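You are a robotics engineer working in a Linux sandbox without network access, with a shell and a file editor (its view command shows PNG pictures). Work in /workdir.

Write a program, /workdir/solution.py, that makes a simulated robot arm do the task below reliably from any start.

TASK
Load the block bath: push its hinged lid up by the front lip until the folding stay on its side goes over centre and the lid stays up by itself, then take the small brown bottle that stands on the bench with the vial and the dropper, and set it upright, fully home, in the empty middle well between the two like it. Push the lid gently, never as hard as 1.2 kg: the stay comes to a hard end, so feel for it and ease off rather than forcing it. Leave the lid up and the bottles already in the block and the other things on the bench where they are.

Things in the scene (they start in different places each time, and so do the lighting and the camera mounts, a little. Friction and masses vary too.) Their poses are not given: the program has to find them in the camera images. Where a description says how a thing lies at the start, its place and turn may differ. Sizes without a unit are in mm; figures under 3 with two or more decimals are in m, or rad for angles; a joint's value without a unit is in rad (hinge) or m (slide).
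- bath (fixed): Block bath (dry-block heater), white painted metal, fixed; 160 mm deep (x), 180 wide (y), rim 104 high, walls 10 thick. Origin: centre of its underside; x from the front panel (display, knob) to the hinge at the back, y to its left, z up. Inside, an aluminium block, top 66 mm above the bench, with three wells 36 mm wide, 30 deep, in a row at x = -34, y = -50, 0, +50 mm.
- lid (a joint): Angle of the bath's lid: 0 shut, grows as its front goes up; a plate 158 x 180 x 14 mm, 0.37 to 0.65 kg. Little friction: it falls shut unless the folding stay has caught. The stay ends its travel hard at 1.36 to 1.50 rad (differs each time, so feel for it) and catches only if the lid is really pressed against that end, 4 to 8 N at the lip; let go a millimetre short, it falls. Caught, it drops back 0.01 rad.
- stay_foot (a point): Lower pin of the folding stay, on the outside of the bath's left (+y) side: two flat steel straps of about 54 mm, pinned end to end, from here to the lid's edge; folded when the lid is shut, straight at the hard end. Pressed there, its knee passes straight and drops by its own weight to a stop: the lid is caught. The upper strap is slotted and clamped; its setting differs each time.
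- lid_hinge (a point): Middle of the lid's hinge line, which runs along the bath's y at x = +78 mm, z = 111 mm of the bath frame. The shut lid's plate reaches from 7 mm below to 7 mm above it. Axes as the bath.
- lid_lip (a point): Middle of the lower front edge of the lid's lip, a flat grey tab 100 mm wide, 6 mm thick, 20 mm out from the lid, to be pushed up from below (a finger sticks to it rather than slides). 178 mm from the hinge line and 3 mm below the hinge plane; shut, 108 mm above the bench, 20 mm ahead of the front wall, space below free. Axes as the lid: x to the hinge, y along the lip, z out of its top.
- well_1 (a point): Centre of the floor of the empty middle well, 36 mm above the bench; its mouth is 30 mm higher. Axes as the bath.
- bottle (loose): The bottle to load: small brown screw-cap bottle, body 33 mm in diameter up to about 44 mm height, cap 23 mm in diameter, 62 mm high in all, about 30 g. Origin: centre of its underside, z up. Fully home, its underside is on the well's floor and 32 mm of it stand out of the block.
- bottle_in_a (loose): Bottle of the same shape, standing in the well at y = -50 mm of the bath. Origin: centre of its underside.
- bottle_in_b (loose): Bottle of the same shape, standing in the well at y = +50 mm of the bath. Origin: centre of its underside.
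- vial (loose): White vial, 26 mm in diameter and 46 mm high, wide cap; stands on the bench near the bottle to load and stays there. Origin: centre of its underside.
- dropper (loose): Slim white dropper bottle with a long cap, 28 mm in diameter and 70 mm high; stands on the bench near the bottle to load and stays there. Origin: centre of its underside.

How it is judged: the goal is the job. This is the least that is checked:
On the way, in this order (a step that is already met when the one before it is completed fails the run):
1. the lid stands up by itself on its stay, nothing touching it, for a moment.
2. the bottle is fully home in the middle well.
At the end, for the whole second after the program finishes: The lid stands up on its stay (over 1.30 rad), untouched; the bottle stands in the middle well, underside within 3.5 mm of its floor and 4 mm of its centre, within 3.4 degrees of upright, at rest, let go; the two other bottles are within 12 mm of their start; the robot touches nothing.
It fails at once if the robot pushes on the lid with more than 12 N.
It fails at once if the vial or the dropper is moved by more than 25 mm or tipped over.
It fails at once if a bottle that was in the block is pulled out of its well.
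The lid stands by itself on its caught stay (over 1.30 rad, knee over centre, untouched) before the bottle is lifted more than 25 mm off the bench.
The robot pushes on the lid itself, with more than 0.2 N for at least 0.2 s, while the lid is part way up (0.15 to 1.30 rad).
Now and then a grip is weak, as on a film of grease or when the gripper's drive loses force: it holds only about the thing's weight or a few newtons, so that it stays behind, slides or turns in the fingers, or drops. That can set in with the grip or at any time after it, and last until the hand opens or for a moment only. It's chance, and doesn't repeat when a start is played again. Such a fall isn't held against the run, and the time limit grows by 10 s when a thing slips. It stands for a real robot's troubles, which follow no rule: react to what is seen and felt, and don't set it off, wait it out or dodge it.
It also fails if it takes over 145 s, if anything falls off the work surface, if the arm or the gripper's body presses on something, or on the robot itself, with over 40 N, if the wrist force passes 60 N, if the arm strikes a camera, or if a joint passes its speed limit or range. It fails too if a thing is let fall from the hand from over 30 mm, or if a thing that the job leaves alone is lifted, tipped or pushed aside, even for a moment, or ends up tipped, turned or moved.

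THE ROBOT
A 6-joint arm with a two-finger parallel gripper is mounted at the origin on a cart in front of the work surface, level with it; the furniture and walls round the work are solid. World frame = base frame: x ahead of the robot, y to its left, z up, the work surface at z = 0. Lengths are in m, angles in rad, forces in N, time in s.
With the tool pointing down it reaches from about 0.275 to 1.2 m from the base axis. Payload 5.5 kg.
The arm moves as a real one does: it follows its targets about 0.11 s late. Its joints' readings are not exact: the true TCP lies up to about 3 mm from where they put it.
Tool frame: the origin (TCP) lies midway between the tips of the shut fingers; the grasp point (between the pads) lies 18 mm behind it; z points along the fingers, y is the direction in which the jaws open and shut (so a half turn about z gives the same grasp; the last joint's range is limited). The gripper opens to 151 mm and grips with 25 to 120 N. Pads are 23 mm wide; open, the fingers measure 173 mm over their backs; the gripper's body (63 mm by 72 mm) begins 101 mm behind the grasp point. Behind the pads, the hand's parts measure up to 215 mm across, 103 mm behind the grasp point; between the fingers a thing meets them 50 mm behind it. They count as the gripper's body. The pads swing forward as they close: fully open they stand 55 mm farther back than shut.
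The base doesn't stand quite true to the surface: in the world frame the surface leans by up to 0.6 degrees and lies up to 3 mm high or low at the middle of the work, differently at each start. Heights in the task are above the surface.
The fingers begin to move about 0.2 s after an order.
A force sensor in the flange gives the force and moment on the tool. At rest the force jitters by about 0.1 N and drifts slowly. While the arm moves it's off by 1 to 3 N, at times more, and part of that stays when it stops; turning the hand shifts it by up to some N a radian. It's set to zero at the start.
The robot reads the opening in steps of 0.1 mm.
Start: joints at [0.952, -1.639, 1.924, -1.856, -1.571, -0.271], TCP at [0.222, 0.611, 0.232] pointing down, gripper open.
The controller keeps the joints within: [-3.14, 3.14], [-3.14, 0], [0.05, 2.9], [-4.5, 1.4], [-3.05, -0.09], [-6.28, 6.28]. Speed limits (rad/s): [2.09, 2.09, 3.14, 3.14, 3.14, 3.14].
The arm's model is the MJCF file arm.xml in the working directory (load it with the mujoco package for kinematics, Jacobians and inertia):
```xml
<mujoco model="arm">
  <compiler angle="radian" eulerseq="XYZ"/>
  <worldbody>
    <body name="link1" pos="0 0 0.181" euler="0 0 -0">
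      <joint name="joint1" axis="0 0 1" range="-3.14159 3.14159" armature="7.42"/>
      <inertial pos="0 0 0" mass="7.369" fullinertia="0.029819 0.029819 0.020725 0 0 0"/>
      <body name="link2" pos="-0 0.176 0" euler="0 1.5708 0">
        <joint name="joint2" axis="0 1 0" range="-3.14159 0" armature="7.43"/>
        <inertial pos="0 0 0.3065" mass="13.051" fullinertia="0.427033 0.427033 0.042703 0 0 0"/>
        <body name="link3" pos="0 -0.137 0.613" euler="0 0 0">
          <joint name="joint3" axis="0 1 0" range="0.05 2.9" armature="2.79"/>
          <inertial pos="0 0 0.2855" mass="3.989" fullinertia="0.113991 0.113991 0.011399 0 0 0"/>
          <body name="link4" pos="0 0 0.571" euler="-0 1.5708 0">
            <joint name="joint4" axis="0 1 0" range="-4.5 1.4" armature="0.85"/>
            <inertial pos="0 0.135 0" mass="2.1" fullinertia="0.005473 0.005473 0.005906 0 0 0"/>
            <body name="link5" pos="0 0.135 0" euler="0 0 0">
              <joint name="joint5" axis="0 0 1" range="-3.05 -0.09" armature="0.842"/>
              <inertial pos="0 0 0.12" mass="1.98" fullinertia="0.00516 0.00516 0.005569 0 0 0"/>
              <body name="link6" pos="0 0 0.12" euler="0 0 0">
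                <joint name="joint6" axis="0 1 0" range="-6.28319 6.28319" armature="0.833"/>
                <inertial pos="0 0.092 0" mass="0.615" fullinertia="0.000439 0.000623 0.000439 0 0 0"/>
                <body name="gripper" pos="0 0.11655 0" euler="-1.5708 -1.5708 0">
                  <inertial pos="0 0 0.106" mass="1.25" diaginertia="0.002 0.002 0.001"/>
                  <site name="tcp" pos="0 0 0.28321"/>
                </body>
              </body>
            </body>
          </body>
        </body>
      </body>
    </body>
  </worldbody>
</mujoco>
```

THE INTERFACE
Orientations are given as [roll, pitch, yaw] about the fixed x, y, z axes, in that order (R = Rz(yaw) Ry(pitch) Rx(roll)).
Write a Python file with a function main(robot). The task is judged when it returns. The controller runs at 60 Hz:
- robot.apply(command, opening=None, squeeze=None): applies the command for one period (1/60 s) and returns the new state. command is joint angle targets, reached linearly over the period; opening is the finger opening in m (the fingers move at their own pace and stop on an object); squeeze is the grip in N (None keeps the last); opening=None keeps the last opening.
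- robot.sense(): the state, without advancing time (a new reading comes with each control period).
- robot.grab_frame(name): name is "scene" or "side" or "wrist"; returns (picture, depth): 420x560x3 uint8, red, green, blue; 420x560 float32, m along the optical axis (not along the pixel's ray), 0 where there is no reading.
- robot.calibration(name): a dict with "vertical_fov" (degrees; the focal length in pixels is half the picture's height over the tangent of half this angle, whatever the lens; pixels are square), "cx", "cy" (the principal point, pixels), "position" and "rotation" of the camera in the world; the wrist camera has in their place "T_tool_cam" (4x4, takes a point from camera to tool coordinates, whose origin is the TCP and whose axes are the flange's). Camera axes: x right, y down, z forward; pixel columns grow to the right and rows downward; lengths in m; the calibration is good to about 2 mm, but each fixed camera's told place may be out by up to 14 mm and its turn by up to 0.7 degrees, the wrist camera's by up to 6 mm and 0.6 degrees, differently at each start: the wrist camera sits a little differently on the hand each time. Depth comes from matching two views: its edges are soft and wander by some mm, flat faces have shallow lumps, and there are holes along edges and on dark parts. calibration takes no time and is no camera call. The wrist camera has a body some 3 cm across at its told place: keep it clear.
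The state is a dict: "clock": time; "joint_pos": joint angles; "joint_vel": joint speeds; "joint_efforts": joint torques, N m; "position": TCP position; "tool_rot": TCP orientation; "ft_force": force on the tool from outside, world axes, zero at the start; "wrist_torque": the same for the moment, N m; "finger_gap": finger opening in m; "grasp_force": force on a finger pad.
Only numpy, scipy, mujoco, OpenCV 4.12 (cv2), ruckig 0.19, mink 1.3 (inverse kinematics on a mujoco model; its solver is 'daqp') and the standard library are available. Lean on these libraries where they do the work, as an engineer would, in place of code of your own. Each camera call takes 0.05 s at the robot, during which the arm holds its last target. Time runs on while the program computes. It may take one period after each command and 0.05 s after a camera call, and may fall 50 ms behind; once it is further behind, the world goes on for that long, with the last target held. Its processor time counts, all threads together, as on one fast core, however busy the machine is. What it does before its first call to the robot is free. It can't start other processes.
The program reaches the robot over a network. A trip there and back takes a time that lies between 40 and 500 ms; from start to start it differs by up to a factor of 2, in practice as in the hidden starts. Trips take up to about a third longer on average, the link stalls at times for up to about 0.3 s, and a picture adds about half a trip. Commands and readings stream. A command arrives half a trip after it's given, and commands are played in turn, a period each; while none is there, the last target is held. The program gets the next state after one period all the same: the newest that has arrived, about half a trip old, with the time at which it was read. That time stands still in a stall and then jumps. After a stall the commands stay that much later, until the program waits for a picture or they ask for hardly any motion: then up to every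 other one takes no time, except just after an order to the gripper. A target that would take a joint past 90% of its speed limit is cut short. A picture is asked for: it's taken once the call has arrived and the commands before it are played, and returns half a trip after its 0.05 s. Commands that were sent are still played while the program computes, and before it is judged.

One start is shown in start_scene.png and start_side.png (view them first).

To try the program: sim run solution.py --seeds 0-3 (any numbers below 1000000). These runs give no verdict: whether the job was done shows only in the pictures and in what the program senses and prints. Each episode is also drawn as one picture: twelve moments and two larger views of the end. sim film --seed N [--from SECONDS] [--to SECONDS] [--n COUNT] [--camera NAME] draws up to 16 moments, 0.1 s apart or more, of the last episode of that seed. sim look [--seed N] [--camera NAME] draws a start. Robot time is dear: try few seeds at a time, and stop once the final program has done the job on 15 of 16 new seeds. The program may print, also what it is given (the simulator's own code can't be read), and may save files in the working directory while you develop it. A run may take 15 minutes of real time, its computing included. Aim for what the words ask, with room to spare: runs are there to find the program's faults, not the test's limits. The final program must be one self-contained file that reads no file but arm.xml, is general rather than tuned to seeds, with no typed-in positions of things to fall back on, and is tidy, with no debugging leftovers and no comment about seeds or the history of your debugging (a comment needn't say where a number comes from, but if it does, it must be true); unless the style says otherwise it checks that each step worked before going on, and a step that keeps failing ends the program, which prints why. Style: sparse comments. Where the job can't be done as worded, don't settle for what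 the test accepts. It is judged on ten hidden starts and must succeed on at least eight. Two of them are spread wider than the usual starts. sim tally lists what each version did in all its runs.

View /workdir/start_scene.png

View /workdir/start_side.png

```bash
cd /workdir; ls -la; sim --help; sim run --help; sim look --help; sim film --help; nproc; python -V; pip list 2>/dev/null
```

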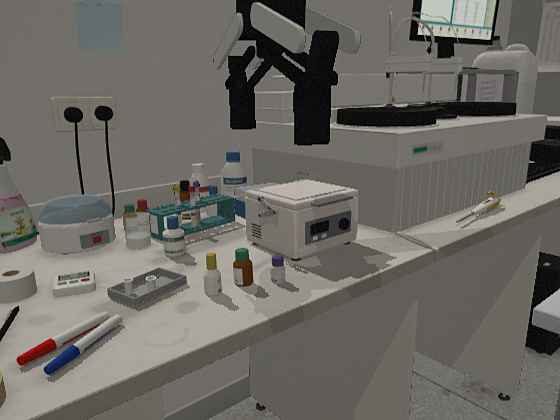

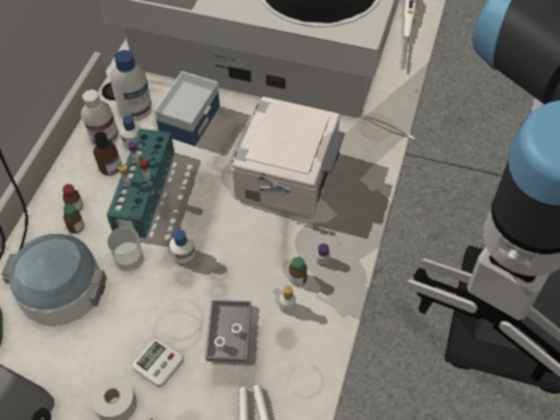

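```text
total 688
drwxr-xr-x  3 agent agent   4096 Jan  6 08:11 .
drwxr-xr-x 23 root  root    4096 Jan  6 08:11 ..
-rw-r--r--  1 agent agent   1917 Jan  1  1970 arm.xml
drwxr-xr-x  2 agent agent   4096 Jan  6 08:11 pics
-rw-r--r--  1 agent agent 367168 Jan  1  1970 start_scene.png
-rw-r--r--  1 agent agent 317283 Jan  1  1970 start_side.png
usage: sim [-h] {run,look,film,tally} ...

positional arguments:
  {run,look,film,tally}

options:
  -h, --help            show this help message and exit
usage: sim run [-h] [--seeds SEEDS] [--film] program

positional arguments:
  program

options:
  -h, --help     show this help message and exit
  --seeds SEEDS
  --film
usage: sim look [-h] [--seed SEED] [--camera CAMERA]

options:
  -h, --help       show this help message and exit
  --seed SEED
  --camera CAMERA
usage: sim film [-h] [--seed SEED] [--from START] [--to STOP] [--n N]
                [--camera CAMERA]

options:
  -h, --help       show this help message and exit
  --seed SEED
  --from START
  --to STOP
  --n N
  --camera CAMERA
4
Python 3.13.15
```

```bash
cd /workdir; mkdir -p d; cat > probe.py <<'E'
import numpy as np, pickle, time, os
def main(robot):
    s=robot.sense(); print(s)
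    out={'s':s}
    for n in ['scene','side','wrist']:
        t=robot.sense()['clock']
        out[n]=(robot.grab_frame(n),robot.calibration(n)); print(n,robot.calibration(n), robot.sense()['clock']-t)
    k=len([f for f in os.listdir('d') if f.startswith('p')])
    pickle.dump(out,open(f'd/p{k}_{int(time.time()*1000)%100000}.pkl','wb'))
E
sim run probe.py --seeds 0-3; ls d pics; for s in 1 2 ; do sim look --seed $s; done; sim tally
```

```text
seed 0: ran (3.49 s)
  peaks (forces smoothed over 0.04 s; joint_speed as a share of its limit): {'wrist_N': 0.04, 'joint_speed': 0.0}
  printed:
    {'clock': 0.0, 'joint_pos': array([ 0.95199837, -1.63870068,  1.92420294, -1.85629958, -1.57079846,
           -0.27100401]), 'joint_vel': array([ 0.00028274, -0.00031405, -0.00142592,  0.00074948, -0.00199726,
            0.00015143]), 'joint_efforts': array([ 4.34386229e-02, -4.07350500e+01, -4.70769203e+01, -4.55316532e+00,
           -7.79490422e-03,  1.94425080e-02]), 'position': array([0.22154976, 0.61109285, 0.23200928]), 'tool_rot': array([ 3.14159033e+00, -3.83824496e-07,  1.22300238e+00]), 'ft_force': array([0., 0., 0.]), 'wrist_torque': array([-4.26050118e-05, -5.99466128e-04,  3.62623295e-04]), 'grasp_force': 0.0, 'finger_gap': 0.150792}
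    scene {'vertical_fov': 48.946178691241045, 'cx': 274.5624846134135, 'cy': 217.16371049968976, 'position': array([-0.07071546,  0.84728817,  0.32934271]), 'rotation': array([-1.85326799,  0.03195328, -2.2987108 ])} 0.5167
    side {'vertical_fov': 31.76569896381786, 'cx': 279.0691800097602, 'cy': 208.21508717330687, 'position': array([0.34079957, 1.05795071, 1.1606981 ]), 'rotation': array([-2.51715989,  0.00417753, -2.85824225])} 0.7333
    wrist {'vertical_fov': 71.70592560678429, 'cx': 280.92874917412365, 'cy': 204.46573520911818, 'T_tool_cam': array([[ 6.44069876e-04, -9.33543146e-01, -3.58464475e-01,
             9.77639271e-02],
           [ 9.99999727e-01,  7.30806132e-04, -1.06480162e-04,
            -1.60177450e-02],
           [ 3.61371862e-04, -3.58464309e-01,  9.33543362e-01,
            -2.21604693e-01],
           [ 0.00000000e+00,  0.00000000e+00,  0.00000000e+00,
             1.00000000e+00]])} 0.7333000000000001
seed 1: ran (3.96 s)
  peaks (forces smoothed over 0.04 s; joint_speed as a share of its limit): {'wrist_N': 0.03, 'joint_speed': 0.0}
  printed:
    {'clock': 0.0, 'joint_pos': array([ 0.95200023, -1.63869884,  1.92420022, -1.8563014 , -1.57079801,
           -0.27099918]), 'joint_vel': array([-5.12071436e-05,  1.79925306e-05, -6.29376714e-04, -1.17745631e-04,
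            7.01348499e-04,  6.33136732e-04]), 'joint_efforts': array([-4.00292483e-01, -3.99940158e+01, -4.72046702e+01, -4.57653743e+00,
            3.66884073e-02,  4.53642415e-02]), 'position': array([0.22154984, 0.61109528, 0.23201016]), 'tool_rot': array([ 3.14159004e+00, -3.10300825e-06,  1.22299941e+00]), 'ft_force': array([0., 0., 0.]), 'wrist_torque': array([0.00694815, 0.00463184, 0.00261814]), 'grasp_force': 0.0, 'finger_gap': 0.150792}
    scene {'vertical_fov': 48.946178691241045, 'cx': 274.5624846134135, 'cy': 217.16371049968976, 'position': array([-0.04848398,  0.87000979,  0.32340576]), 'rotation': array([-1.85691469,  0.00273119, -2.25616807])} 0.5583
    side {'vertical_fov': 31.76569896381786, 'cx': 279.0691800097602, 'cy': 208.21508717330687, 'position': array([0.36816913, 1.06920592, 1.17927423]), 'rotation': array([-2.51836704, -0.00736807, -2.88474683])} 0.925
    wrist {'vertical_fov': 71.70592560678429, 'cx': 280.92874917412365, 'cy': 204.46573520911818, 'T_tool_cam': array([[ 6.44069876e-04, -9.33543146e-01, -3.58464475e-01,
             9.77649664e-02],
           [ 9.99999727e-01,  7.30806132e-04, -1.06480162e-04,
            -1.60273533e-02],
           [ 3.61371862e-04, -3.58464309e-01,  9.33543362e-01,
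            -2.21605060e-01],
           [ 0.00000000e+00,  0.00000000e+00,  0.00000000e+00,
             1.00000000e+00]])} 0.8499999999999999
seed 2: ran (2.98 s)
  peaks (forces smoothed over 0.04 s; joint_speed as a share of its limit): {'wrist_N': 0.04, 'joint_speed': 0.0}
  printed:
    {'clock': 0.0, 'joint_pos': array([ 0.95200287, -1.63869881,  1.92420146, -1.85629976, -1.5708001 ,
           -0.27099775]), 'joint_vel': array([-3.55392151e-05, -1.95741219e-04,  1.16502378e-04,  5.86437725e-04,
            1.95916659e-04, -5.81933935e-04]), 'joint_efforts': array([ 1.53118158e-01, -4.10266329e+01, -4.70429846e+01, -4.54666031e+00,
           -8.71104933e-04, -3.48850212e-02]), 'position': array([0.22154813, 0.61109427, 0.23200912]), 'tool_rot': array([3.14158881e+00, 2.57234940e-07, 1.22300062e+00]), 'ft_force': array([0., 0., 0.]), 'wrist_torque': array([-0.00010666,  0.00100941,  0.00076119]), 'grasp_force': 0.0, 'finger_gap': 0.150792}
    scene {'vertical_fov': 48.946178691241045, 'cx': 274.5624846134135, 'cy': 217.16371049968976, 'position': array([-0.07857415,  0.85300341,  0.32622456]), 'rotation': array([-1.86319043,  0.00912807, -2.27201876])} 0.4083
    side {'vertical_fov': 31.76569896381786, 'cx': 279.0691800097602, 'cy': 208.21508717330687, 'position': array([0.36362655, 1.06027196, 1.17870463]), 'rotation': array([-2.53535973,  0.0252323 , -2.85667167])} 0.5417
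    wrist {'vertical_fov': 71.70592560678429, 'cx': 280.92874917412365, 'cy': 204.46573520911818, 'T_tool_cam': array([[ 6.44069876e-04, -9.33543146e-01, -3.58464475e-01,
             9.77600059e-02],
           [ 9.99999727e-01,  7.30806132e-04, -1.06480162e-04,
            -1.60397600e-02],
           [ 3.61371862e-04, -3.58464309e-01,  9.33543362e-01,
            -2.21605608e-01],
           [ 0.00000000e+00,  0.00000000e+00,  0.00000000e+00,
             1.00000000e+00]])} 0.5667
seed 3: ran (3.43 s)
  peaks (forces smoothed over 0.04 s; joint_speed as a share of its limit): {'wrist_N': 0.03, 'joint_speed': 0.0}
  printed:
    {'clock': 0.0, 'joint_pos': array([ 0.95200104, -1.6386992 ,  1.92419957, -1.85629995, -1.57079545,
           -0.27099998]), 'joint_vel': array([-0.00025002,  0.00038384, -0.0002727 ,  0.00053998, -0.00101465,
           -0.0003057 ]), 'joint_efforts': array([ 5.25224015e-01, -4.12195609e+01, -4.70305837e+01, -4.48764554e+00,
            5.02686271e-02, -6.91693566e-03]), 'position': array([0.22154838, 0.61109586, 0.23201065]), 'tool_rot': array([ 3.14159263e+00, -3.37317318e-06,  1.22300102e+00]), 'ft_force': array([0., 0., 0.]), 'wrist_torque': array([-0.0054699 ,  0.00085674,  0.00416984]), 'grasp_force': 0.0, 'finger_gap': 0.150792}
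    scene {'vertical_fov': 48.946178691241045, 'cx': 274.5624846134135, 'cy': 217.16371049968976, 'position': array([-0.06906843,  0.86780658,  0.32196933]), 'rotation': array([-1.83550695, -0.01554577, -2.25214751])} 0.475
    side {'vertical_fov': 31.76569896381786, 'cx': 279.0691800097602, 'cy': 208.21508717330687, 'position': array([0.32840817, 1.06617904, 1.17003511]), 'rotation': array([-2.52082979, -0.00673527, -2.80099771])} 0.775
    wrist {'vertical_fov': 71.70592560678429, 'cx': 280.92874917412365, 'cy': 204.46573520911818, 'T_tool_cam': array([[ 6.44069876e-04, -9.33543146e-01, -3.58464475e-01,
             9.77651452e-02],
           [ 9.99999727e-01,  7.30806132e-04, -1.06480162e-04,
            -1.60241286e-02],
           [ 3.61371862e-04, -3.58464309e-01,  9.33543362e-01,
            -2.21604932e-01],
           [ 0.00000000e+00,  0.00000000e+00,  0.00000000e+00,
             1.00000000e+00]])} 0.675
4 run
d:
p0_11890.pkl
p1_12132.pkl
p2_12250.pkl
p3_12652.pkl

pics:
picture: /workdir/pics/look_1.png
picture: /workdir/pics/look_2.png
version 1, probe.py: 4 runs, on seeds 0-3; peak wrist force 0 N, highest fall 0 mm, largest shift of a thing to be left alone 0 mm
The program as it stands hasn't run.
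```

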